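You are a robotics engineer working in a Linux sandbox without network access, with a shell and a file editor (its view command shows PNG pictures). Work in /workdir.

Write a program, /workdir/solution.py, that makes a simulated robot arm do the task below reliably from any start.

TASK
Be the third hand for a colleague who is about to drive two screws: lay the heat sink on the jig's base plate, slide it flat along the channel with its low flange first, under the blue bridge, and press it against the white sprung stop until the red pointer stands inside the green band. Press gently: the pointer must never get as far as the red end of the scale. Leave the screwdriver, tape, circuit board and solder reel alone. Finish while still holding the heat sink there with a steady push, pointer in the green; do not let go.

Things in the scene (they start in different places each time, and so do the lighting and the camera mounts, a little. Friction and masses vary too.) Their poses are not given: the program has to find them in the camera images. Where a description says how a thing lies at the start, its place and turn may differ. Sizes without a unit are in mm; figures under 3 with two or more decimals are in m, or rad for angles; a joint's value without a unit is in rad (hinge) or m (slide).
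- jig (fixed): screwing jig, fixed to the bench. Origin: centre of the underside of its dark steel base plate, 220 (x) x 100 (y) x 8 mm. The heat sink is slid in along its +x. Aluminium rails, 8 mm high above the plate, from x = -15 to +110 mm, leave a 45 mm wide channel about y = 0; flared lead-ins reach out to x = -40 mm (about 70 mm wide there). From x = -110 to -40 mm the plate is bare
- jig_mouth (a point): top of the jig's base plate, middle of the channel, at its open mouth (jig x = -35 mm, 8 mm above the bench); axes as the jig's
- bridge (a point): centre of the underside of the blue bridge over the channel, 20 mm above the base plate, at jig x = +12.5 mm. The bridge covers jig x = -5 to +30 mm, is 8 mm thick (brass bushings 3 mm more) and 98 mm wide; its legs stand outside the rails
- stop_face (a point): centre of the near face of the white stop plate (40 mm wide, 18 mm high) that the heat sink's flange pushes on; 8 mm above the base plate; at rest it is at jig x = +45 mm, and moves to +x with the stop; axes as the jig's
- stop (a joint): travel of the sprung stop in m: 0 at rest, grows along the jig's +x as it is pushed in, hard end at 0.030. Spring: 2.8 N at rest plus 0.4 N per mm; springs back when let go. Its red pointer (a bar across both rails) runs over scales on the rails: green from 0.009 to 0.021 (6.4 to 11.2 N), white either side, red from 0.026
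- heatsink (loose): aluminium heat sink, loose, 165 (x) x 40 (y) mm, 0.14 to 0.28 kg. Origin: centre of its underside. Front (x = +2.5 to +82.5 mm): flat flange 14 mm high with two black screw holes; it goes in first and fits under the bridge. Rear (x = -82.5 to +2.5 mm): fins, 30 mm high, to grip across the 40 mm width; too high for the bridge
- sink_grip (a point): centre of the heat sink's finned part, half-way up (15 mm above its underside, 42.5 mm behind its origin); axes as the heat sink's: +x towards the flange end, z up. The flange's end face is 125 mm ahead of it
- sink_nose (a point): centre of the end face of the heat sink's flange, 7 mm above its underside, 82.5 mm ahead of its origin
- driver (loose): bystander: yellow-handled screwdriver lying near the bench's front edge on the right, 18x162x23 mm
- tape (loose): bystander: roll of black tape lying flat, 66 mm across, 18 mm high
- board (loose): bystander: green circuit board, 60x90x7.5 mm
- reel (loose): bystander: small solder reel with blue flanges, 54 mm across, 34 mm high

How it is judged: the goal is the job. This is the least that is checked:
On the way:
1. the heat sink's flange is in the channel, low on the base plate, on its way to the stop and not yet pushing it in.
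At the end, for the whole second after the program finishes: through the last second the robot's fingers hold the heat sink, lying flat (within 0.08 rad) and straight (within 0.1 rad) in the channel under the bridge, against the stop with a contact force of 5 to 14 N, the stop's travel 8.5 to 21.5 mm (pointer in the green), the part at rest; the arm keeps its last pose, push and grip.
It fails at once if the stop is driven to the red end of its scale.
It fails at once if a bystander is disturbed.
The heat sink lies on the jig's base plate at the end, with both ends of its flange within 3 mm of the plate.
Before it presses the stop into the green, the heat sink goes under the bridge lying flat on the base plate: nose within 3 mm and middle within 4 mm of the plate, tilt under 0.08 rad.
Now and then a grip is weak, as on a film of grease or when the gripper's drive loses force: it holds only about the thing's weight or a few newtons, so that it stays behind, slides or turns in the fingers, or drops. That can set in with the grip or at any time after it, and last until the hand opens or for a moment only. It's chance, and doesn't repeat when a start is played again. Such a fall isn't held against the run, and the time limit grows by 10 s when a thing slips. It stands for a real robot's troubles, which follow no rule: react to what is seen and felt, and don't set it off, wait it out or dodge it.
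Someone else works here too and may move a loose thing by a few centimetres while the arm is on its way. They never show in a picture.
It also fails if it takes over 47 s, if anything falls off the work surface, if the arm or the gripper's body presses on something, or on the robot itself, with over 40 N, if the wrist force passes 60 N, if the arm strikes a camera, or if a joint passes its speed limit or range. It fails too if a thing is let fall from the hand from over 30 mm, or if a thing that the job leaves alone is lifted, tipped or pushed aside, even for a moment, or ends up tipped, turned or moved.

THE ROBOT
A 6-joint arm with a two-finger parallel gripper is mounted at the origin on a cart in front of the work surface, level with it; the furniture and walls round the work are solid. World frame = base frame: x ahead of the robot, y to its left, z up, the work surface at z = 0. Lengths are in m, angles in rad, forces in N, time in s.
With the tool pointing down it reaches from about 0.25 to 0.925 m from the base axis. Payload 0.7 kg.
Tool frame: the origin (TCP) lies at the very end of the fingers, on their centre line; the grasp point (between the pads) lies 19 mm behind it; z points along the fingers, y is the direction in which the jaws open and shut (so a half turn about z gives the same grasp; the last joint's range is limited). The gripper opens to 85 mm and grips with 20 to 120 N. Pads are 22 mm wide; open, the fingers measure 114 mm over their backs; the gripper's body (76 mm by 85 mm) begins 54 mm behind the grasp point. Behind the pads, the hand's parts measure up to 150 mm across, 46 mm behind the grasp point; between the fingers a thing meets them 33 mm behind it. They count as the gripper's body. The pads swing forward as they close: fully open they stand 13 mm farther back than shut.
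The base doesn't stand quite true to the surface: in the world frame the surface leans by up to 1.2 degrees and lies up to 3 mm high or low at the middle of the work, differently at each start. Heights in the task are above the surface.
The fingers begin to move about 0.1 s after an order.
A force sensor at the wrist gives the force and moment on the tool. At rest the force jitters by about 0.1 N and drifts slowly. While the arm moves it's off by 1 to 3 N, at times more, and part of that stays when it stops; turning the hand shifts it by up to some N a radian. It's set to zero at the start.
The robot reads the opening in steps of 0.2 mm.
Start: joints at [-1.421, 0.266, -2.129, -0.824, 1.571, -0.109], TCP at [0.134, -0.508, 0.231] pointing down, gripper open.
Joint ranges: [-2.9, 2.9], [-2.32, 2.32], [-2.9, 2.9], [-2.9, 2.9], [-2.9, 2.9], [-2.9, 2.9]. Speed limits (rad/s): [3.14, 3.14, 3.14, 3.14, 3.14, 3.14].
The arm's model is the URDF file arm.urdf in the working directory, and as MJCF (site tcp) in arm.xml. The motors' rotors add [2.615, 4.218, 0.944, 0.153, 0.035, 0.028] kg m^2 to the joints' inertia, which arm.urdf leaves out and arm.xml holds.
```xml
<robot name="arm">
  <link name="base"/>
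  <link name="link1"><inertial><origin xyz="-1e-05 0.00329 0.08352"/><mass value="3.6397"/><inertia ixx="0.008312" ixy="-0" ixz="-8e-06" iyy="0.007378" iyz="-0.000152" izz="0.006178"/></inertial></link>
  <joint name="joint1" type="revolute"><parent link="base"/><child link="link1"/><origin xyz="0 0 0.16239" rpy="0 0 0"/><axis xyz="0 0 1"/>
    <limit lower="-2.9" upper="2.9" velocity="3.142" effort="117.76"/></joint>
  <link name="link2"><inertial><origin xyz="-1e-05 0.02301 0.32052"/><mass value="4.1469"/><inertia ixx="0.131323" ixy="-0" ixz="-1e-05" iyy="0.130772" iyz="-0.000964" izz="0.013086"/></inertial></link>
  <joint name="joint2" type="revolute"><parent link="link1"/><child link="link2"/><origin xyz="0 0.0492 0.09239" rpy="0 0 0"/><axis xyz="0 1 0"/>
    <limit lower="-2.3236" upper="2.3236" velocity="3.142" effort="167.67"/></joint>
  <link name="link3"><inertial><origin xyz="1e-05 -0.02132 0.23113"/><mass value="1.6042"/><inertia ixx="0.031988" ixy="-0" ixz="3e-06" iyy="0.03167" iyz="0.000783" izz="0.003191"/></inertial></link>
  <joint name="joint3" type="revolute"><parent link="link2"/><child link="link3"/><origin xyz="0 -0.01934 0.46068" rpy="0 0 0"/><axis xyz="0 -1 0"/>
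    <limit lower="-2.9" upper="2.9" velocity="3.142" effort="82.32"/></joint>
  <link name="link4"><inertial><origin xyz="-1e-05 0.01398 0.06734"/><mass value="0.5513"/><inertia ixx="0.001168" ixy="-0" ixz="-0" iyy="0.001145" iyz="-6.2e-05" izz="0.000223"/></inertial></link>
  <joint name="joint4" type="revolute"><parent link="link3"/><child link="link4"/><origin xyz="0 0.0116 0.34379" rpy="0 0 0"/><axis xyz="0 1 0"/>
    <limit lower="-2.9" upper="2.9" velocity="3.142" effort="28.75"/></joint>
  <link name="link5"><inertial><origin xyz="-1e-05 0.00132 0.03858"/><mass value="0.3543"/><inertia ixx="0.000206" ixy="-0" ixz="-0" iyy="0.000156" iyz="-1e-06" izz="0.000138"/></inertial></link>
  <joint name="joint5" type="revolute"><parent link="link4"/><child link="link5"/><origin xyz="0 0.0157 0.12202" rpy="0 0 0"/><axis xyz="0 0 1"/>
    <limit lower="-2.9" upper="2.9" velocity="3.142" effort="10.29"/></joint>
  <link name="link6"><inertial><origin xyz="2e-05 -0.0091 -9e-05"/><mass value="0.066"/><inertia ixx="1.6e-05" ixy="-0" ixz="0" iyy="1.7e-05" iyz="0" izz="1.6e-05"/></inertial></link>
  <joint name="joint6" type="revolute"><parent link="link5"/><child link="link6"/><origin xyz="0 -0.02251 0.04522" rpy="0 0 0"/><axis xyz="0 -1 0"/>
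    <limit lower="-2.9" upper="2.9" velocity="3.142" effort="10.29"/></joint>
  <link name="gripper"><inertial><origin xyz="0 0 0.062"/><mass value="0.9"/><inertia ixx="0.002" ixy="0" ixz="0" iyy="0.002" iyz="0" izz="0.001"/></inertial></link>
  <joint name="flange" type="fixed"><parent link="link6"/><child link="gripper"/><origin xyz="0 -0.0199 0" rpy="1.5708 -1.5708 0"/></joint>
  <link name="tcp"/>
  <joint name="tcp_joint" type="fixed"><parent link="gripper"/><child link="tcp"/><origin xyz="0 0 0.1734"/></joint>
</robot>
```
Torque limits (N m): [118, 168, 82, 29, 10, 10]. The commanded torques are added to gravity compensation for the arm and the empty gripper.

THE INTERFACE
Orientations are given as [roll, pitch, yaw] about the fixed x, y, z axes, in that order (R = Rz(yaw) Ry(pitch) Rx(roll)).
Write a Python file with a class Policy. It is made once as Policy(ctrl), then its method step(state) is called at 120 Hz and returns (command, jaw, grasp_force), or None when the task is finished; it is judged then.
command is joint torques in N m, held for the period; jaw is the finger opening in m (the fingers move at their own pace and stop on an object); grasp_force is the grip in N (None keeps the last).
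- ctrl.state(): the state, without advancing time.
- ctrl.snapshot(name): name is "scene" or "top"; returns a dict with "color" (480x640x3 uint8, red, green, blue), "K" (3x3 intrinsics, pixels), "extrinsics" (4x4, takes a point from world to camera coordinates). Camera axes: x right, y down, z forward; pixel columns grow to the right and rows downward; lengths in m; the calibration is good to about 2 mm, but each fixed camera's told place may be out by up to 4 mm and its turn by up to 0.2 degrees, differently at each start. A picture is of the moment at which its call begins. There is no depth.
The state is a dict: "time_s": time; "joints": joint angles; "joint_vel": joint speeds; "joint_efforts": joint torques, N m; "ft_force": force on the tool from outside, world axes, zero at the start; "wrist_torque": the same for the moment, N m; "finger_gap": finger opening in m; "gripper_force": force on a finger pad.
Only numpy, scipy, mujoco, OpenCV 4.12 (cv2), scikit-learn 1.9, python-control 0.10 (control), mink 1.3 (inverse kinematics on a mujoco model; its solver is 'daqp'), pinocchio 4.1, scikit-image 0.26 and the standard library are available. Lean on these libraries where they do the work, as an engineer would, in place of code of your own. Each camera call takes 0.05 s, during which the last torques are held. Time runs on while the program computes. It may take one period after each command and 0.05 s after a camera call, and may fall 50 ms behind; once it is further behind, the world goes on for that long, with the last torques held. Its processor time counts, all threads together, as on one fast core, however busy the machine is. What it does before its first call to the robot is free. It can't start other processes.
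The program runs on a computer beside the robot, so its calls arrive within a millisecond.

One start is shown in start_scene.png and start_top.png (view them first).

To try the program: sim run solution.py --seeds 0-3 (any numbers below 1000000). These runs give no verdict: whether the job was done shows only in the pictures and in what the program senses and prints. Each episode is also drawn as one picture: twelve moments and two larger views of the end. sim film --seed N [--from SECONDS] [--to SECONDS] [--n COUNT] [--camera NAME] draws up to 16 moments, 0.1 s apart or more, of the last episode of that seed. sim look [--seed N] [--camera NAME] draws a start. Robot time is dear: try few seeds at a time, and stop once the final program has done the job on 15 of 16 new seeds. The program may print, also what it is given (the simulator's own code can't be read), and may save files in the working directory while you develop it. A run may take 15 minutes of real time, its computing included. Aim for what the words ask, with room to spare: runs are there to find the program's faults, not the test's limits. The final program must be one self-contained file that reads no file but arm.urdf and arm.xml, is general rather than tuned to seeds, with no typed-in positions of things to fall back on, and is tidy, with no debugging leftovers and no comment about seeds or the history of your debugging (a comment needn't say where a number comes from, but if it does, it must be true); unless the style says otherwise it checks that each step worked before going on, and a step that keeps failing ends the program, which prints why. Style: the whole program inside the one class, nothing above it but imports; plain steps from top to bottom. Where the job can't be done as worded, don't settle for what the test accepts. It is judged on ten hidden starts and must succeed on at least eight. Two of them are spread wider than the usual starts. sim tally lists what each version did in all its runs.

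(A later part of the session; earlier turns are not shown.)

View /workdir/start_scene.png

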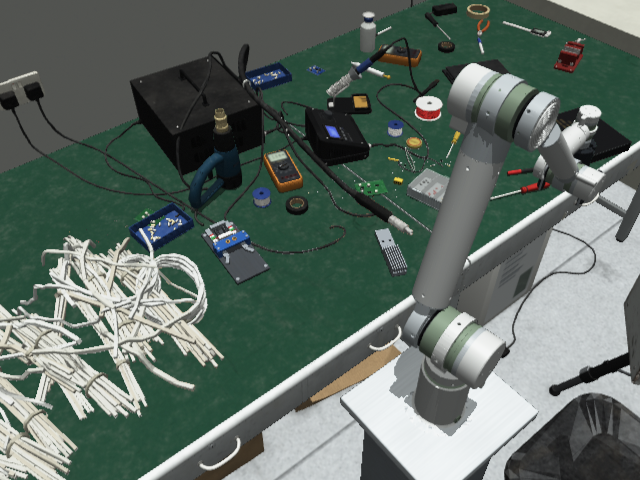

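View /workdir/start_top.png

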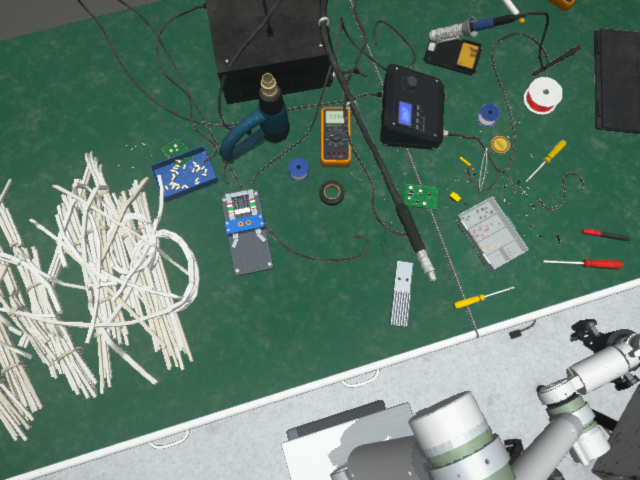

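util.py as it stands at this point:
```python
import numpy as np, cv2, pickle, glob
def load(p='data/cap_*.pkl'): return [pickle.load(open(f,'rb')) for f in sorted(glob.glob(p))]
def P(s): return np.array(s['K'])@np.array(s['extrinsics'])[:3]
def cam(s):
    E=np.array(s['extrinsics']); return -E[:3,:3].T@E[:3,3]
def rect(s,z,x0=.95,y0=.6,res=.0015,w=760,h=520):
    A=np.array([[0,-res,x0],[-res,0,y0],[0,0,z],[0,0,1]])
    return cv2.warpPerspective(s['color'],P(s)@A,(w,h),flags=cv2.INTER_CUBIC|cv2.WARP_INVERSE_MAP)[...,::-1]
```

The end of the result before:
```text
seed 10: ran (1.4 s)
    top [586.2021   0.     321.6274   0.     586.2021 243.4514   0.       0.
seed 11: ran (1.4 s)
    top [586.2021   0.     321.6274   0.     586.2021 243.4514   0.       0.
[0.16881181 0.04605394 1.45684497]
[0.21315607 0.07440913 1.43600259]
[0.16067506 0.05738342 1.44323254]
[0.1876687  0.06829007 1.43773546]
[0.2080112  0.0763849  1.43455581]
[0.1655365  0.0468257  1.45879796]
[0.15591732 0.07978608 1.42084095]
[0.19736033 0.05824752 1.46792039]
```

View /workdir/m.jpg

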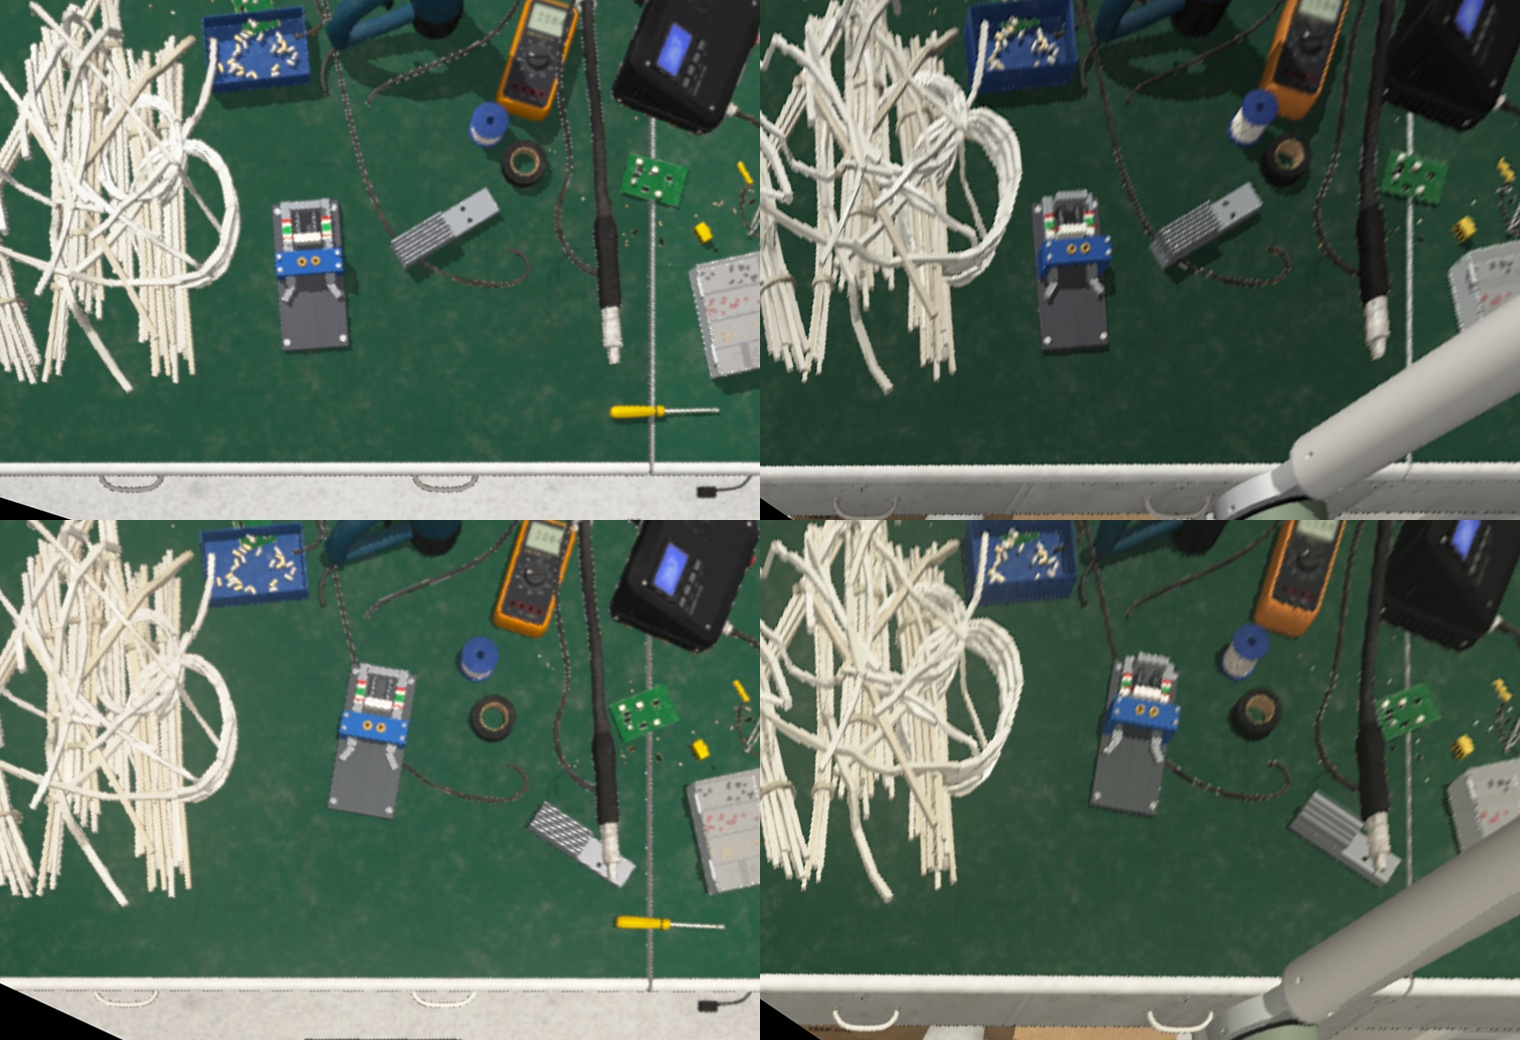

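```bash
cd /workdir; cat > t1.py <<'E'
from util import *
from scipy.optimize import minimize
from scipy.ndimage import map_coordinates as mc
D=load()
def rj(s,p,z,res=.00025):
    c,sn=np.cos(p[2]),np.sin(p[2])
    T=np.array([[c,-sn,0,p[0]],[sn,c,0,p[1]],[0,0,1,0],[0,0,0,1]])
    A=np.array([[res,0,-.125],[0,-res,.0625],[0,0,z],[0,0,1]])
    return cv2.warpPerspective(s['color'],P(s)@T@A,(1000,500),flags=cv2.INTER_CUBIC|cv2.WARP_INVERSE_MAP)[...,::-1].astype(float)
acc={z:0 for z in (.008,.016,.036)}
for d in D:
  for n in ('top','scene'):
    s=d[n]; r=rect(s,.036).astype(float)
    m=((r[...,0]>1.4*r[...,1])&(r[...,1]>1.6*r[...,2])&(r[...,0]>90)).astype(np.uint8); m[:130]=0
    k,l,st,ce=cv2.connectedComponentsWithStats(m); i=1+np.argmax(st[1:,4])
    v,u=np.nonzero(l==i); X=np.c_[.95-v*.0015,.6-u*.0015]; c=X.mean(0); a=np.linalg.svd(X-c,full_matrices=0)[2][1]; a*=np.sign(a[0])
    p=np.r_[c-.0125*a,np.arctan2(a[1],a[0])]
    im=s['color'].astype(float); g=im[...,1]-im[...,0]
    E=[(x,y*.05,0,y) for x in np.r_[np.linspace(-.105,-.02,30),np.linspace(.06,.105,15)] for y in(-1,1)]+[(-.11,y,-1,0) for y in np.linspace(-.045,.045,30)]
    E=np.array(E)
    def f(p):
        R=np.array([[np.cos(p[2]),-np.sin(p[2])],[np.sin(p[2]),np.cos(p[2])]]);o=0
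        for sg in(-1,1):
            w=(E[:,:2]+sg*.0015*E[:,2:])@R.T+p[:2]; h=np.c_[w,np.full(len(w),.008),np.ones(len(w))]@P(s).T
            o-=sg*mc(g,[h[:,1]/h[:,2],h[:,0]/h[:,2]],order=1).mean()
        return o
    p=minimize(f,p,method='Nelder-Mead',options=dict(initial_simplex=p+np.vstack([np.zeros(3),np.diag([.002,.002,.02])]))).x
    print(n,p.round(4),np.median(r[250:450,250:600].reshape(-1,3),0)[::-1],np.median(r[l==i],0)[::-1],rj(s,p,.008)[250,200][::-1])
    if n=='top':
        for z in acc: acc[z]=acc[z]+rj(s,p,z)/len(D)
o=[]
for z in (.016,.036):
    a=acc[z].clip(0,255).astype(np.uint8).copy()
    for x in range(-120,121,10):
        u=int((x+125)*4); cv2.line(a,(u,0),(u,20),(255,255,255)); cv2.putText(a,str(x),(u-12,32),0,.35,(255,255,255))
    o.append(a)
cv2.imwrite('m.jpg',np.vstack(o))
E
python t1.py
```

View /workdir/m.jpg

```text
top [ 0.6275  0.1004 -0.1995] [45. 86. 63.] [ 43.  94. 166.] [ 97.  98. 104.]
scene [ 0.6178  0.108  -0.1962] [36. 63. 47.] [ 38.  70. 127.] [67. 70. 74.]
top [0.5708 0.1133 0.2835] [49. 92. 66.] [ 55. 119. 195.] [111. 116. 114.]
scene [0.5718 0.1133 0.2928] [42. 72. 51.] [ 54.  97. 157.] [90. 93. 89.]
top [0.5561 0.1257 0.0715] [48. 91. 71.] [ 51. 114. 203.] [103. 103. 110.]
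scene [0.5554 0.1308 0.0604] [40. 69. 53.] [ 45.  85. 152.] [70. 73. 75.]
top [ 0.659   0.0283 -0.245 ] [47. 90. 68.] [ 51. 113. 195.] [105. 105. 109.]
scene [ 0.6465  0.03   -0.2429] [43. 71. 55.] [ 50.  88. 153.] [77. 81. 80.]
top [ 0.6629  0.0281 -0.2108] [ 51. 102.  75.] [ 55. 137. 225.] [112. 119. 116.]
scene [ 0.665   0.0318 -0.2011] [44. 76. 56.] [ 54. 101. 166.] [80. 85. 81.]
top [0.6396 0.1297 0.2634] [ 54. 105.  75.] [ 57. 131. 225.] [113. 112. 111.]
scene [0.6428 0.132  0.261 ] [48. 85. 61.] [ 58. 107. 185.] [87. 86. 85.]
top [0.5349 0.1346 0.0732] [44. 85. 64.] [ 49. 108. 191.] [100.  99. 104.]
scene [0.5279 0.1461 0.1625] [33. 58. 44.] [ 43.  79. 140.] [71. 72. 74.]
top [ 0.6155  0.0428 -0.1708] [55. 94. 71.] [ 55. 118. 198.] [107. 112. 110.]
scene [ 0.6144  0.0441 -0.166 ] [47. 76. 56.] [ 54.  96. 156.] [85. 89. 85.]
```

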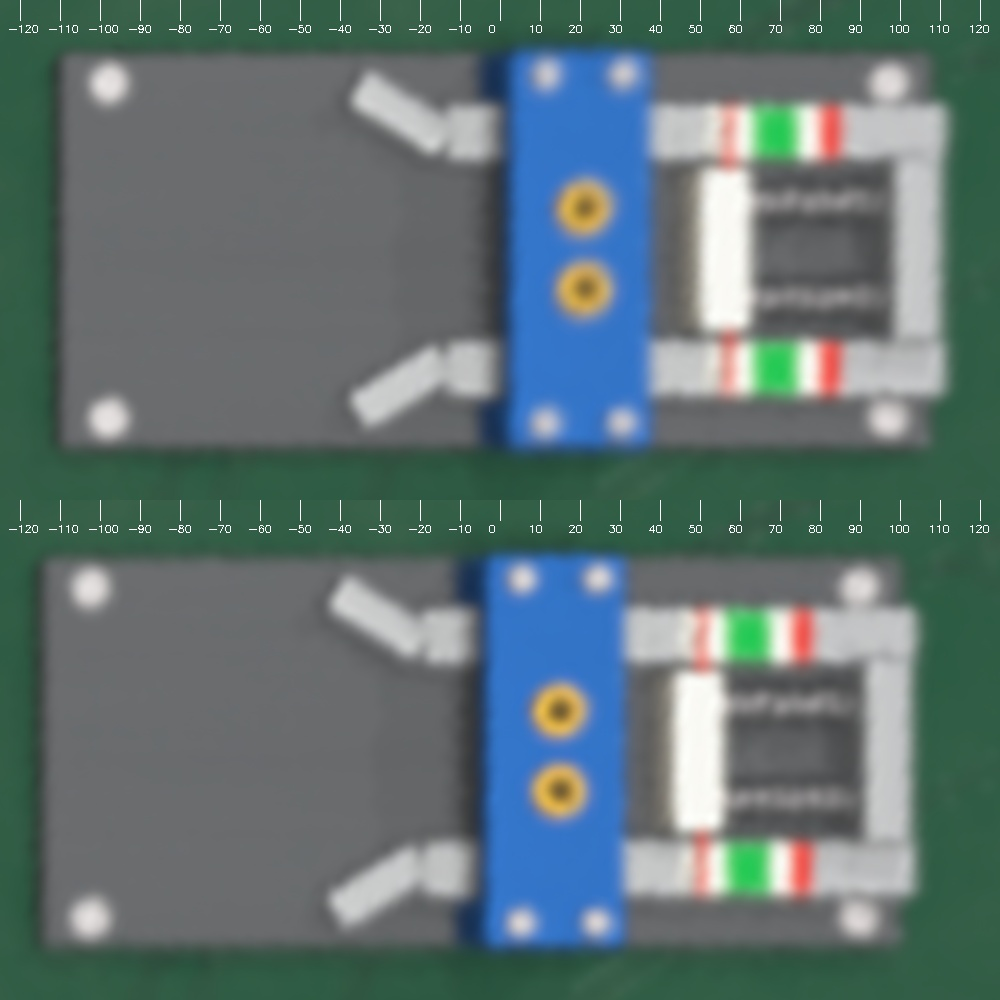

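```bash
cd /workdir; cat > head.txt <<'E'
import cv2
import mujoco
import numpy as np
from scipy import ndimage
from scipy.spatial.transform import Rotation


class Policy:
    """Lays the heat sink in the jig and holds it against the sprung stop.

    The job is the generator `job`; every `yield` in it passes one control period.
    Poses are 4x4 matrices. The "hand" frame sits at the TCP with the axes of the
    heat sink it holds: x towards the flange, z up.
    """

E
cat > vision.txt <<'E'
    # ------------------------------------------------------------------ vision

    def look(self, camera):
        """Take a picture; note the bench's colour and which pixels the arm leaves free."""
        shot = self.ctrl.snapshot(camera)
        view = {"camera": camera, "P": np.array(shot["K"]) @ np.array(shot["extrinsics"])[:3],
                "image": cv2.GaussianBlur(np.float32(shot["color"]), (0, 0), self.BLUR)}
        view["bench"] = np.median(self.to_map(view, view["image"])[::2, ::2], axis=(0, 1))
        links = self.data.xpos[1:]
        rods = [(a, b, r) for a, b, r in zip(links, links[1:], self.LINK_RADII)]
        rods.append((links[-1], self.apply(self.hand, [0, 0, 0.10]), 0.045))
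        for side in (-1, 1):
            tip = self.apply(self.hand, [0, side * (self.gap / 2 + 0.007), 0.012])
            knuckle = self.apply(self.hand, [0, side * (self.gap / 2 + 0.018), 0.065])
            rods += [(tip, knuckle, 0.015), (knuckle, links[-1], 0.025)]
        hidden = np.zeros(view["image"].shape[:2], np.uint8)
        for a, b, radius in rods:
            ends = self.apply(view["P"], [a, b])
            width = 2 * radius * shot["K"][0][0] / ends[:, 2].mean()
            cv2.polylines(hidden, [np.int32(np.rint(ends[:, :2] / ends[:, 2:]))], False, 1, int(width))
        view["free"] = hidden == 0
        return view

    def to_map(self, view, image, height=0.0):
        """Resample a picture onto a level grid: columns along x, rows along y."""
        grid = [[self.CELL, 0, self.MAP_CORNER[0]], [0, self.CELL, self.MAP_CORNER[1]],
                [0, 0, height], [0, 0, 1]]
        return cv2.warpPerspective(image, view["P"] @ grid, self.MAP_SIZE,
                                   flags=cv2.INTER_LINEAR | cv2.WARP_INVERSE_MAP)

    def find(self, view, faces):
        """Search the bench for a model at any turn. Returns its pose and match score."""
        image, ignored = view["image"].copy(), ~view["free"]
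        if view["camera"] in self.backdrop:
            change = cv2.absdiff(image, self.backdrop[view["camera"]])
            ignored = ignored | (cv2.blur(change[..., 0], (3, 3)) < 8)
        image[ignored] = view["bench"]
        yield
        plan = np.log(np.clip(self.to_map(view, image, 0.02) / view["bench"], 0.9, 5))
        half = int(max(np.hypot(*f[1][:, :2].T).max() for f in faces) / self.CELL) + 4
        overhead = np.array([[1 / self.CELL, 0, 0, half], [0, 1 / self.CELL, 0, half], [0, 0, 0, 1]])
        shades = np.log(np.float32([(1, 1, 1)] + [self.SHADES[f[0]] for f in faces]))
        score, pose = -1.0, np.eye(4)
        for yaw in np.linspace(-np.pi, np.pi, 48, endpoint=False):
            labels = self.draw(overhead @ self.pose(yaw=yaw), faces, (2 * half + 1,) * 2, facing=-1)
            template = self.paint(labels, shades)
            mask = cv2.dilate(np.uint8(template.any(axis=2)), np.ones((5, 5)))
            misfit = cv2.matchTemplate(plan, template, cv2.TM_SQDIFF, mask=mask)
            least, _, corner, _ = cv2.minMaxLoc(misfit / np.sum(template ** 2))
            if 1 - least > score:
                x, y = self.MAP_CORNER + self.CELL * (np.array(corner) + half)
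                score, pose = 1 - least, self.pose(x, y, yaw=yaw)
            yield
        if score > self.MIN_MATCH:
            pose = yield from self.fit(view, faces, pose, ("x", "y", "yaw"))
        return pose, score

    def fit(self, view, faces, pose, freedoms):
        """Refine a pose until a drawing of the model matches the picture (robust Gauss-Newton)."""
        steps = np.array([0.001 if name in "xyz" else 0.015 for name in freedoms])
        corners = self.project(view["P"] @ pose, np.vstack([f[1] for f in faces]))
        limit = np.array(view["free"].shape[::-1])
        u0, v0 = np.clip(corners.min(axis=0) - 8, 0, limit - 8).astype(int)
        u1, v1 = np.clip(corners.max(axis=0) + 9, 8, limit).astype(int)
        window = np.s_[v0:v1, u0:u1]
        camera = np.array([[1, 0, -u0], [0, 1, -v0], [0, 0, 1]]) @ view["P"]
        image, free = view["image"][window], view["free"][window]
        behind = self.backdrop[view["camera"]][window] if view["camera"] in self.backdrop else view["bench"]
        colours = np.float32([(0, 0, 0, 0)] + [(*(view["bench"] * self.SHADES[f[0]]), 1) for f in faces])

        def drawing(**shift):
            labels = self.draw(camera @ pose @ self.pose(**shift), faces, free.shape)
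            rgba = cv2.GaussianBlur(self.paint(labels, colours), (0, 0), self.BLUR)
            return rgba[..., :3] + (1 - rgba[..., 3:]) * behind

        for _ in range(15):
            labels = self.draw(camera @ pose, faces, free.shape)[2::5, 2::5] * free
            for label in np.unique(labels[labels > 0]):
                colours[label, :3] = np.median(image[labels == label], axis=0)
            error = image - drawing()
            weight = (free / np.sqrt(1 + np.sum(error ** 2, axis=2) / 50 ** 2))[..., None]
            slopes = []
            for name, step in zip(freedoms, steps):
                slopes.append((weight * (drawing(**{name: step}) - drawing(**{name: -step})) / 2).ravel())
                yield
            move = np.linalg.lstsq(np.transpose(slopes), (weight * error).ravel(), rcond=None)[0]
            pose = pose @ self.pose(**dict(zip(freedoms, np.clip(1.3 * move, -4, 4) * steps)))
            if np.abs(move).max() < 0.1:
                break
        return pose

    def outline(self, view, faces, pose):
        """Mask of the pixels a model covers."""
        corners = self.project(view["P"] @ pose, np.vstack([f[1] for f in faces]))
        mask = np.zeros(view["free"].shape, np.uint8)
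        return cv2.fillConvexPoly(mask, cv2.convexHull(np.int32(np.rint(corners))), 1)

    def draw(self, camera, faces, shape, facing=1):
        """Picture of face numbers (0: none), five times finer than `shape`."""
        labels = np.zeros((5 * shape[0], 5 * shape[1]), np.uint8)
        points = self.project(camera, np.vstack([f[1] for f in faces]))
        points, first = np.int32(np.rint((5 * points + 2) * 16)), 0
        for number, (_, corners) in enumerate(faces, 1):
            polygon, first = points[first:first + len(corners)], first + len(corners)
            if facing * cv2.contourArea(polygon, oriented=True) < 0:
                cv2.fillConvexPoly(labels, polygon, number, shift=4)
        return labels

    @staticmethod
    def paint(labels, colours):
        return cv2.resize(colours.take(labels, axis=0), None, fx=0.2, fy=0.2, interpolation=cv2.INTER_AREA)

    # ------------------------------------------------------------------ models
    # Lists of (material, corners), from the bottom up. Sizes are given in mm.

    def jig_model(self):
        faces = self.box("steel", -110, 110, -50, 50, 0, 8)
        for s in (-1, 1):
            rail = sorted((22.5 * s, 36.5 * s))
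            lead_in = [(-16, 23 * s), (-11, 31 * s), (-34, 46 * s), (-39, 38 * s)]
            faces += self.disc("aluminium", -98, 42 * s, 11, 5) + self.disc("aluminium", 98, 42 * s, 11, 5)
            faces += self.prism("aluminium", lead_in[::s], 8, 16)
            faces += self.box("aluminium", -15, 110, *rail, 8, 16)
            for material, start, end in (("white", 50, 78), ("green", 61, 73), ("red", 78, 84)):
                faces += self.box(material, start, end, *rail, 16, 16)[-1:]
        faces += self.box("aluminium", 94, 106, -22.5, 22.5, 8, 24)
        faces += self.box("white", 45, 57, -20, 20, 8, 25)
        faces += self.box("blue", -5, 30, -49, -37, 8, 28) + self.box("blue", -5, 30, 37, 49, 8, 28)
        faces += self.box("blue", -5, 30, -49, 49, 28, 36)
        return faces + self.disc("brass", 12.5, -10, 39, 7) + self.disc("brass", 12.5, 10, 39, 7)

    def sink_model(self):
        return (self.box("aluminium", 2.5, 82.5, -20, 20, 0, 14)
                + self.disc("black", 35, -10, 14, 3.5) + self.disc("black", 35, 10, 14, 3.5)
                + self.box("fins", -82.5, 2.5, -20, 20, 0, 30, front_from=14))

    def box(self, material, x0, x1, y0, y1, z0, z1, front_from=None):
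        faces = self.prism(material, [(x1, y0), (x1, y1), (x0, y1), (x0, y0)], z0, z1)
        if front_from is not None:
            faces[0][1][:2, 2] = front_from / 1000
        return faces

    @staticmethod
    def prism(material, ring, z0, z1):
        sides = [[(*a, z0), (*b, z0), (*b, z1), (*a, z1)] for a, b in zip(ring, ring[1:] + ring[:1])]
        return [(material, np.array(face) / 1000) for face in sides + [[(*p, z1) for p in ring]]]

    @staticmethod
    def disc(material, x, y, z, radius):
        ring = [(x + radius * np.cos(a), y + radius * np.sin(a), z) for a in np.arange(10) * np.pi / 5]
        return [(material, np.array(ring) / 1000)]

    # ---------------------------------------------------------------- geometry

    @staticmethod
    def pose(x=0.0, y=0.0, z=0.0, yaw=0.0, pitch=0.0):
        matrix = np.eye(4)
        matrix[:3, :3] = Rotation.from_euler("yz", [pitch, yaw]).as_matrix()
        matrix[:3, 3] = x, y, z
        return matrix

    @staticmethod
    def heading(pose):
        return np.arctan2(pose[1, 0], pose[0, 0])

    @staticmethod
    def apply(matrix, points):
        return np.asarray(points) @ matrix[:3, :3].T + matrix[:3, 3]

    def project(self, camera, points):
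        rays = self.apply(camera, points)
        return rays[:, :2] / rays[:, 2:]
E
cat > vconst.txt <<'E'
    # Vision: the searched part of the bench, and colours as multiples of the bench's own.
    MAP_CORNER, MAP_SIZE, CELL = np.array([0.15, -0.62]), (160, 240), 0.005
    BLUR = 0.8
    MIN_MATCH = 0.5
    LINK_RADII = (0.07, 0.07, 0.055, 0.04, 0.035, 0.035)
    SHADES = {"steel": (2.1, 1.15, 1.5), "aluminium": (3.9, 2.15, 2.9), "fins": (2.5, 1.4, 1.9),
              "blue": (1.15, 1.3, 2.9), "white": (5, 2.7, 3.5), "green": (1, 2.1, 1.3),
              "red": (4.8, 1, 1.1), "brass": (4, 1.7, 1.1), "black": (1.2, 0.9, 0.9)}

E
(cat head.txt vconst.txt vision.txt) > vis.py
cat > t2.py <<'E'
from util import *
import mujoco,time
cv2.setNumThreads(1)
from vis import Policy
p=Policy(); m=mujoco.MjModel.from_xml_path('arm.xml'); p.data=mujoco.MjData(m); p.data.qpos[:]=[-1.421, 0.266, -2.129, -0.824, 1.571, -0.109]; mujoco.mj_forward(m,p.data)
p.hand=p.pose(*p.data.site_xpos[0]); p.gap=.085; p.backdrop={}
class C:
    def snapshot(s,n): return s.d[n]
p.ctrl=C()
def run(g):
    ts=[]
    while 1:
        t=time.process_time()
        try: next(g)
        except StopIteration as e: return e.value,len(ts),round(max(ts)*1e3,1),round(np.mean(ts)*1e3,1)
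        ts.append(time.process_time()-t)
def crop(v,raw,F,T):
    c=p.project(v['P']@T,np.zeros((1,3)))[0].astype(int)-48
    im=cv2.resize(cv2.getRectSubPix(raw,(96,96),tuple(c+47.5)),None,fx=4,fy=4,interpolation=cv2.INTER_CUBIC)[...,::-1].copy()
    for f in F:
        if np.ptp(f[1][:,2])==0: cv2.polylines(im,[np.int32(((p.project(v['P']@T,f[1])-c)*4+1.5)*16)],True,(255,0,255),1,cv2.LINE_AA,4)
    return im
if __name__=='__main__':
  rows=[]
  for d in load():
    p.ctrl.d=d; row=[]
    for F in (p.jig_model(),p.sink_model()):
        for n in d:
            v=p.look(n); (T,sc),*t=run(p.find(v,F)); print(n,T[:2,3].round(4),round(p.heading(T),3),round(sc,2),t)
            row.append(crop(v,d[n]['color'],F,T))
    rows.append(np.hstack(row)); print()
  cv2.imwrite('m.jpg',np.vstack([rows[i] for i in (3,6,7)]))
E
OMP_NUM_THREADS=1 python t2.py
```

View /workdir/m.jpg

```text
top [0.6301 0.1008] -0.203 0.83 [61, 16.6, np.float64(10.4)]
scene [0.6237 0.1065] -0.203 0.64 [61, 15.5, np.float64(11.1)]
top [ 0.4562 -0.0414] 0.932 0.95 [58, 14.9, np.float64(11.1)]
scene [ 0.4493 -0.0339] 0.934 0.75 [94, 15.2, np.float64(7.3)]

top [0.572  0.1129] 0.283 0.88 [58, 14.2, np.float64(11.5)]
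scene [0.5754 0.112 ] 0.292 0.73 [58, 16.4, np.float64(11.9)]
top [ 0.5994 -0.0949] 0.278 0.93 [67, 17.4, np.float64(9.7)]
scene [ 0.6016 -0.0946] 0.291 0.87 [67, 16.1, np.float64(9.1)]

top [0.5579 0.1261] 0.072 0.87 [58, 15.6, np.float64(10.6)]
scene [0.563  0.1284] 0.063 0.65 [64, 14.5, np.float64(10.0)]
top [ 0.4475 -0.2622] 0.543 0.86 [64, 15.3, np.float64(10.1)]
scene [ 0.4487 -0.2577] 0.538 0.77 [61, 16.9, np.float64(10.1)]

top [0.6616 0.0281] -0.244 0.87 [58, 16.4, np.float64(11.4)]
scene [0.6521 0.0272] -0.246 0.65 [58, 19.5, np.float64(12.3)]
top [ 0.5195 -0.2062] 1.445 0.92 [55, 16.7, np.float64(11.8)]
scene [ 0.5077 -0.2048] 1.433 0.87 [70, 16.1, np.float64(9.1)]

top [0.6643 0.028 ] -0.21 0.86 [58, 16.5, np.float64(10.3)]
scene [0.6705 0.0289] -0.201 0.64 [61, 15.6, np.float64(9.4)]
top [ 0.4537 -0.1608] 0.609 0.96 [67, 15.6, np.float64(9.7)]
scene [ 0.4609 -0.1626] 0.624 0.88 [67, 13.4, np.float64(8.6)]

top [0.6415 0.1297] 0.26 0.88 [58, 15.4, np.float64(11.5)]
scene [0.6489 0.1306] 0.265 0.62 [64, 18.8, np.float64(11.7)]
top [ 0.5679 -0.0951] -0.281 0.94 [58, 14.0, np.float64(9.7)]
scene [ 0.5734 -0.0927] -0.281 0.87 [64, 16.8, np.float64(10.1)]

top [0.5358 0.1353] 0.072 0.82 [58, 15.7, np.float64(11.8)]
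scene [0.5349 0.139 ] 0.072 0.66 [67, 16.2, np.float64(10.5)]
top [ 0.6056 -0.0651] -1.03 0.96 [67, 14.9, np.float64(9.2)]
scene [ 0.6049 -0.0627] -1.021 0.89 [58, 14.6, np.float64(10.5)]

top [0.617 0.042] -0.169 0.86 [58, 15.7, np.float64(11.7)]
scene [0.6192 0.0407] -0.165 0.67 [61, 18.4, np.float64(11.8)]
top [ 0.4599 -0.2701] -2.15 0.85 [61, 17.1, np.float64(11.1)]
scene [ 0.4601 -0.2708] -2.15 0.71 [94, 18.1, np.float64(8.1)]
```

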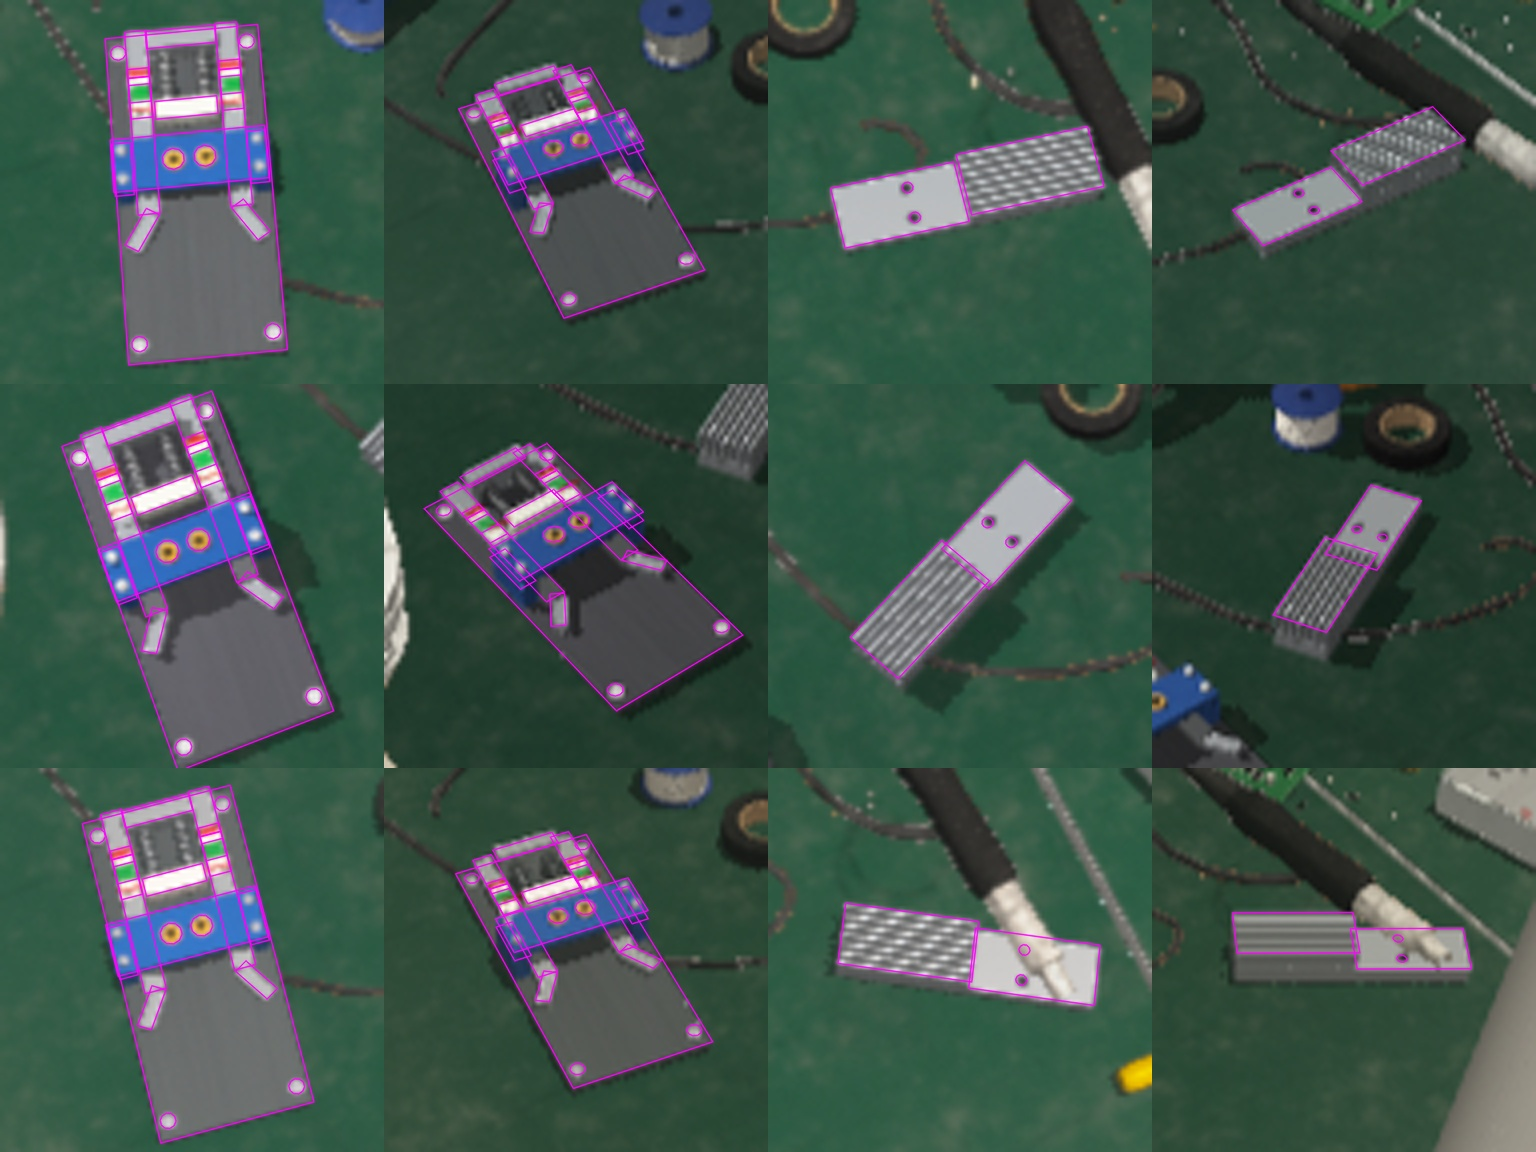

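```bash
cd /workdir; cat > core.txt <<'E'
    def __init__(self, ctrl):
        cv2.setNumThreads(1)
        self.ctrl = ctrl
        self.model = mujoco.MjModel.from_xml_path("arm.xml")
        self.data, self.ik_data = mujoco.MjData(self.model), mujoco.MjData(self.model)
        self.jig_faces, self.sink_faces = self.jig_model(), self.sink_model()
        self.backdrop = {}      # per camera: the bench as it looks without the heat sink
        self.half_turn = 0.0    # 0 or pi: which way round the gripper takes the heat sink
        self.jaw, self.grip = self.OPEN, self.FIRM
        self.wrench, self.wrench_zero, self.integral = np.zeros(6), np.zeros(6), np.zeros(6)
        self.time = -self.PERIOD
        self.sense(ctrl.state())
        self.q_goal, self.v_goal, self.a_goal = self.q.copy(), np.zeros(6), np.zeros(6)
        self.goal = np.r_[self.hand[:3, 3], self.heading(self.hand), 0.0]   # x, y, z, yaw, pitch
        self.steps = self.job()

    def step(self, state):
        self.sense(state)
        if next(self.steps, "finished") == "finished":
            return None
        return self.torques(), self.jaw, self.grip

E
cat > ctl.txt <<'E'
    # ----------------------------------------------------------------- control

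    def sense(self, state):
        self.dt, self.time = max(state["time_s"] - self.time, self.PERIOD), state["time_s"]
        self.q, self.v, self.gap = np.array(state["joints"]), np.array(state["joint_vel"]), state["finger_gap"]
        self.data.qpos[:], self.data.qvel[:] = self.q, self.v
        mujoco.mj_forward(self.model, self.data)
        self.hand = self.hand_pose(self.data)
        self.wrench += 0.5 * (np.r_[state["ft_force"], state["wrist_torque"]] - self.wrench)
        axes = self.pose(yaw=self.heading(self.hand))[:3, :3]
        self.force, self.moment = (self.wrench - self.wrench_zero).reshape(2, 3) @ axes   # ahead, left, up

    def hand_pose(self, data):
        tool = np.eye(4)
        tool[:3, :3], tool[:3, 3] = data.site_xmat[0].reshape(3, 3) * [1, -1, -1], data.site_xpos[0]
        return tool @ self.pose(yaw=self.half_turn)

    def torques(self):
        """Inverse kinematics for the goal, then a computed-torque PID in joint space."""
        target, q, jacobian = self.pose(*self.goal), self.q_goal.copy(), np.zeros((6, 6))
        for _ in range(2):
            self.ik_data.qpos[:] = q
            mujoco.mj_fwdPosition(self.model, self.ik_data)
            mujoco.mj_jacSite(self.model, self.ik_data, jacobian[:3], jacobian[3:], 0)
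            hand = self.hand_pose(self.ik_data)
            turn = Rotation.from_matrix(target[:3, :3] @ hand[:3, :3].T).as_rotvec()
            q += np.linalg.solve(jacobian, np.r_[target[:3, 3] - hand[:3, 3], turn])
        v = (q - self.q_goal) / self.dt
        self.a_goal += 0.4 * (np.clip((v - self.v_goal) / self.dt, -8, 8) - self.a_goal)
        self.q_goal, self.v_goal = q, v
        inertia = np.zeros((6, 6))
        for row, unit in zip(inertia, np.eye(6)):
            mujoco.mj_mulM(self.model, self.data, row, unit)
        spring = inertia @ (self.KP * (q - self.q))
        self.integral = np.clip(self.integral + self.KI * self.PERIOD * spring,
                                -0.2 * self.MAX_TORQUE, 0.2 * self.MAX_TORQUE)
        torque = spring + self.integral + inertia @ (self.a_goal + self.KD * (v - self.v))
        return np.clip(torque, -self.MAX_TORQUE, self.MAX_TORQUE)

E
cat > exp.txt <<'E'
    PERIOD=1/120; KP,KD,KI=1000,55,6; MAX_TORQUE=np.array([118,168,82,29,10,10.]); OPEN=.07; FIRM=80
    def wait(s,T):
        t=s.time
        while s.time<t+T: yield
    def tare(s):
        w=[]
        for _ in range(18):
            yield
            w.append(s.wrench.copy())
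        s.wrench_zero=np.mean(w[6:],0)
    def move(s,g,T):
        a=s.goal.copy();t=s.time
        while s.time<t+T:
            u=min(1,(s.time-t+s.PERIOD)/T); s.goal=a+(np.array(g)-a)*u**3*(10-15*u+6*u*u); yield
    def mark(s,n,pic=False):
        print(n,round(s.time,2),s.goal.round(4),s.hand[:3,3].round(4),s.force.round(2),s.moment.round(3),s.gap,s.q.round(2))
        if pic: s.pics.append([(s.look(c),s.hand.copy()) for c in('top','scene')])
    def job(s):
        import pickle
        s.pics=[];L=[]
        for _ in s.job2():
            L.append(np.r_[s.time,s.goal,s.hand[:3,3],s.heading(s.hand),-np.arcsin(s.hand[2,0]),s.force,s.moment,s.gap,s.q_goal-s.q,s.integral]); yield
        pickle.dump((np.array(L),s.pics),open('data/exp.pkl','wb'))
    def job2(s):
        s.mark('start',1)
        v=s.look('top'); J,_=yield from s.find(v,s.jig_faces); S,_=yield from s.find(v,s.sink_faces)
        g=s.apply(S,[-.025,0,0]); y=s.heading(S); jy=s.heading(J)
        if abs(y-(s.goal[3]+1.3))>1.6:
            s.half_turn=np.pi; s.goal[3]+=np.pi*np.sign(y-s.goal[3]-1.3)
        yield from s.move([*g[:2],.075,y,0],2); yield from s.tare(); s.mark('hover',1)
        yield from s.move([*g[:2],.004,y,0],.9); yield from s.tare()
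        while s.force[2]<4 and s.goal[2]>-.03: s.goal[2]-=.012*s.PERIOD; yield
        s.mark('touch'); z=s.hand[2,3]+.017
        yield from s.move([*g[:2],z,y,0],.4); s.jaw=0; yield from s.wait(1); s.mark('grip',1)
        yield from s.move([*g[:2],z+.05,y,0],.7); yield from s.wait(.2); s.mark('lift',1)
        g=s.apply(J,[-.045-.1075,0,0])
        yield from s.move([*g[:2],z+.05,jy,0],1.8); yield from s.wait(.2); s.mark('stage',1)
        yield from s.move([*g[:2],z+.02,jy,0],.6); yield from s.tare()
        while s.force[2]<3 and s.goal[2]>-.03: s.goal[2]-=.012*s.PERIOD; yield
        s.mark('touch')
        for i in range(200):
            s.goal[2]+=np.clip(.001*(s.force[2]-5),-.01,.01)*s.PERIOD
            dp=np.clip(.3*(s.moment[1]+.075*s.force[2]),-.06,.06)*s.PERIOD
            s.goal[4]+=dp; s.goal[2]+=.075*dp
            s.goal[:2]+=J[:2,0]*.002*s.force[0]*s.PERIOD
            yield
        s.mark('level',1)
        d=0;c=None
        while d<.112 and s.force[0]>-10.5:
            v=.03 if d<.07 else .012
            d+=v*s.PERIOD
            s.goal[:2]+=(J[:2,0]*v+J[:2,1]*.002*s.force[1])*s.PERIOD
            s.goal[2]+=np.clip(.001*(s.force[2]-2.5),-.01,.01)*s.PERIOD
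            yield
        print(d)
        yield from s.wait(1); s.mark('end',1)
E
cat head.txt vconst.txt core.txt exp.txt ctl.txt vision.txt > exp.py; sim run exp.py --seeds 0
cat > pl.py <<'E'
import pickle,sys,numpy as np,cv2
def plot(L,out,t0=0,t1=99):
    L=L[(L[:,0]>t0)&(L[:,0]<t1)]; t=L[:,0]
    P=[('pos err mm',(L[:,1:4]-L[:,6:9])*1e3),('pitch goal/act, yaw err mrad',np.c_[L[:,5],L[:,10],np.sin(L[:,4]-L[:,9])]*1e3),('z mm',L[:,[3,8]].clip(-1,.04)*1e3),('F',L[:,11:14]),('M',L[:,14:17]),('gap',L[:,17:18]*1e3),('integral',L[:,24:30])]
    o=[]
    for n,Y in P:
        im=np.full((160,1500,3),255,np.uint8); lo,hi=Y.min(),Y.max()+1e-6
        X=lambda t:(t-L[0,0])/np.ptp(L[:,0])*1499
        for k in range(int(t[0])+1,int(t[-1])+1): cv2.line(im,(int(X(k)),0),(int(X(k)),160),(225,)*3); cv2.putText(im,str(k),(int(X(k)),155),0,.4,(0,0,0))
        y0=int(155-150*(0-lo)/(hi-lo)); cv2.line(im,(0,y0),(1500,y0),(180,)*3)
        for y,c in zip(Y.T,[(0,0,255),(0,160,0),(255,0,0),(0,180,200),(200,0,200),(0,0,0)]): cv2.polylines(im,[np.int32(np.c_[X(t),155-150*(y-lo)/(hi-lo)])],0,c)
        cv2.putText(im,f'{n} [{lo:.2f},{hi:.2f}]',(5,14),0,.5,(0,0,0)); im[-1]=0; o.append(im)
    cv2.imwrite(out,np.vstack(o))
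if __name__=='__main__':
    L,pics=pickle.load(open('data/exp.pkl','rb')); plot(L,'p.png')
    cols=[]
    for pr in [pics[i] for i in (1,3,4,5,6)]:
        c=[]
        for v,H in pr:
            h=v['P']@H@[.04,0,0,1]; u=tuple(np.round(h[:2]/h[2])+.5)
            im=cv2.resize(cv2.getRectSubPix(np.uint8(v['image']),(110,110),u),None,fx=3,fy=3,interpolation=cv2.INTER_CUBIC)[...,::-1].copy()
            m=cv2.resize(cv2.getRectSubPix(np.uint8(~v['free']),(110,110),u),None,fx=3,fy=3)
            cv2.drawContours(im,cv2.findContours(m,1,1)[0],-1,(255,0,255)); c.append(im)
        cols.append(np.vstack(c))
    cv2.imwrite('m.jpg',np.hstack(cols))
E
python pl.py
```

View /workdir/m.jpg

View /workdir/p.png

```text
seed 0: ran (20.08 s)
  peaks (forces smoothed over 0.04 s; joint_speed as a share of its limit): {'wrist_N': 9.94, 'joint_speed': 0.73}
  printed:
    start 0.0 [ 0.1343 -0.5072  0.2308 -1.312   0.    ] [ 0.1343 -0.5072  0.2308] [0. 0. 0.] [ 0. -0.  0.] 0.085428 [-1.42  0.27 -2.13 -0.82  1.57 -0.11]
    hover 3.24 [ 0.5163 -0.231   0.075   1.4447  0.    ] [ 0.5168 -0.2313  0.0754] [-12.34   3.23  -0.38] [0.106 0.42  0.121] 0.06993 [-0.52  0.67 -2.15 -1.25  1.57 -1.97]
    touch 5.19 [ 0.5163 -0.231  -0.0068  1.4447  0.    ] [ 0.5164 -0.2311 -0.0068] [0.37 2.45 5.77] [ 0.64  -0.206 -0.03 ] 0.06993 [-0.52  0.87 -2.14 -1.45  1.57 -1.97]
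    grip 6.59 [ 0.5163 -0.231   0.0102  1.4447  0.    ] [ 0.5166 -0.2311  0.0107] [-0.61  0.52  7.66] [0.275 0.074 0.118] 0.038367000000000005 [-0.52  0.83 -2.15 -1.41  1.57 -1.97]
    lift 7.5 [ 0.5163 -0.231   0.0602  1.4447  0.    ] [ 0.5156 -0.2305  0.0598] [ 0.05 -0.09 -2.63] [-0.007  0.035 -0.001] 0.038367000000000005 [-0.52  0.7  -2.15 -1.28  1.57 -1.96]
    stage 9.5 [ 0.5136  0.0649  0.0602 -0.244   0.    ] [0.5136 0.0649 0.0602] [-4.02  8.97 -2.29] [ 0.304  0.161 -0.084] 0.038367000000000005 [ 0.01  0.67 -2.29 -1.4   1.57  0.26]
    touch 10.99 [ 0.5136  0.0649  0.0213 -0.244   0.    ] [0.5135 0.065  0.0214] [-0.49 -0.21  3.2 ] [0.027 0.013 0.002] 0.038367000000000005 [ 0.02  0.79 -2.29 -1.51  1.57  0.26]
    level 12.66 [ 0.5141  0.0648  0.0222 -0.244   0.025 ] [0.5144 0.0645 0.0222] [-0.45 -0.13  5.22] [ 0.039 -0.279 -0.003] 0.038367000000000005 [ 0.01  0.77 -2.28 -1.46  1.58  0.26]
    0.10110000000000094
    end 18.68 [ 0.6119  0.0394  0.0228 -0.244   0.025 ] [0.6118 0.0395 0.0226] [-9.38  0.3   2.53] [ 0.166  1.519 -0.089] 0.038367000000000005 [-0.03  0.82 -1.99 -1.22  1.58  0.21]
seed 0 drawn, picture: /workdir/pics/film_9_0.png
1 run
```

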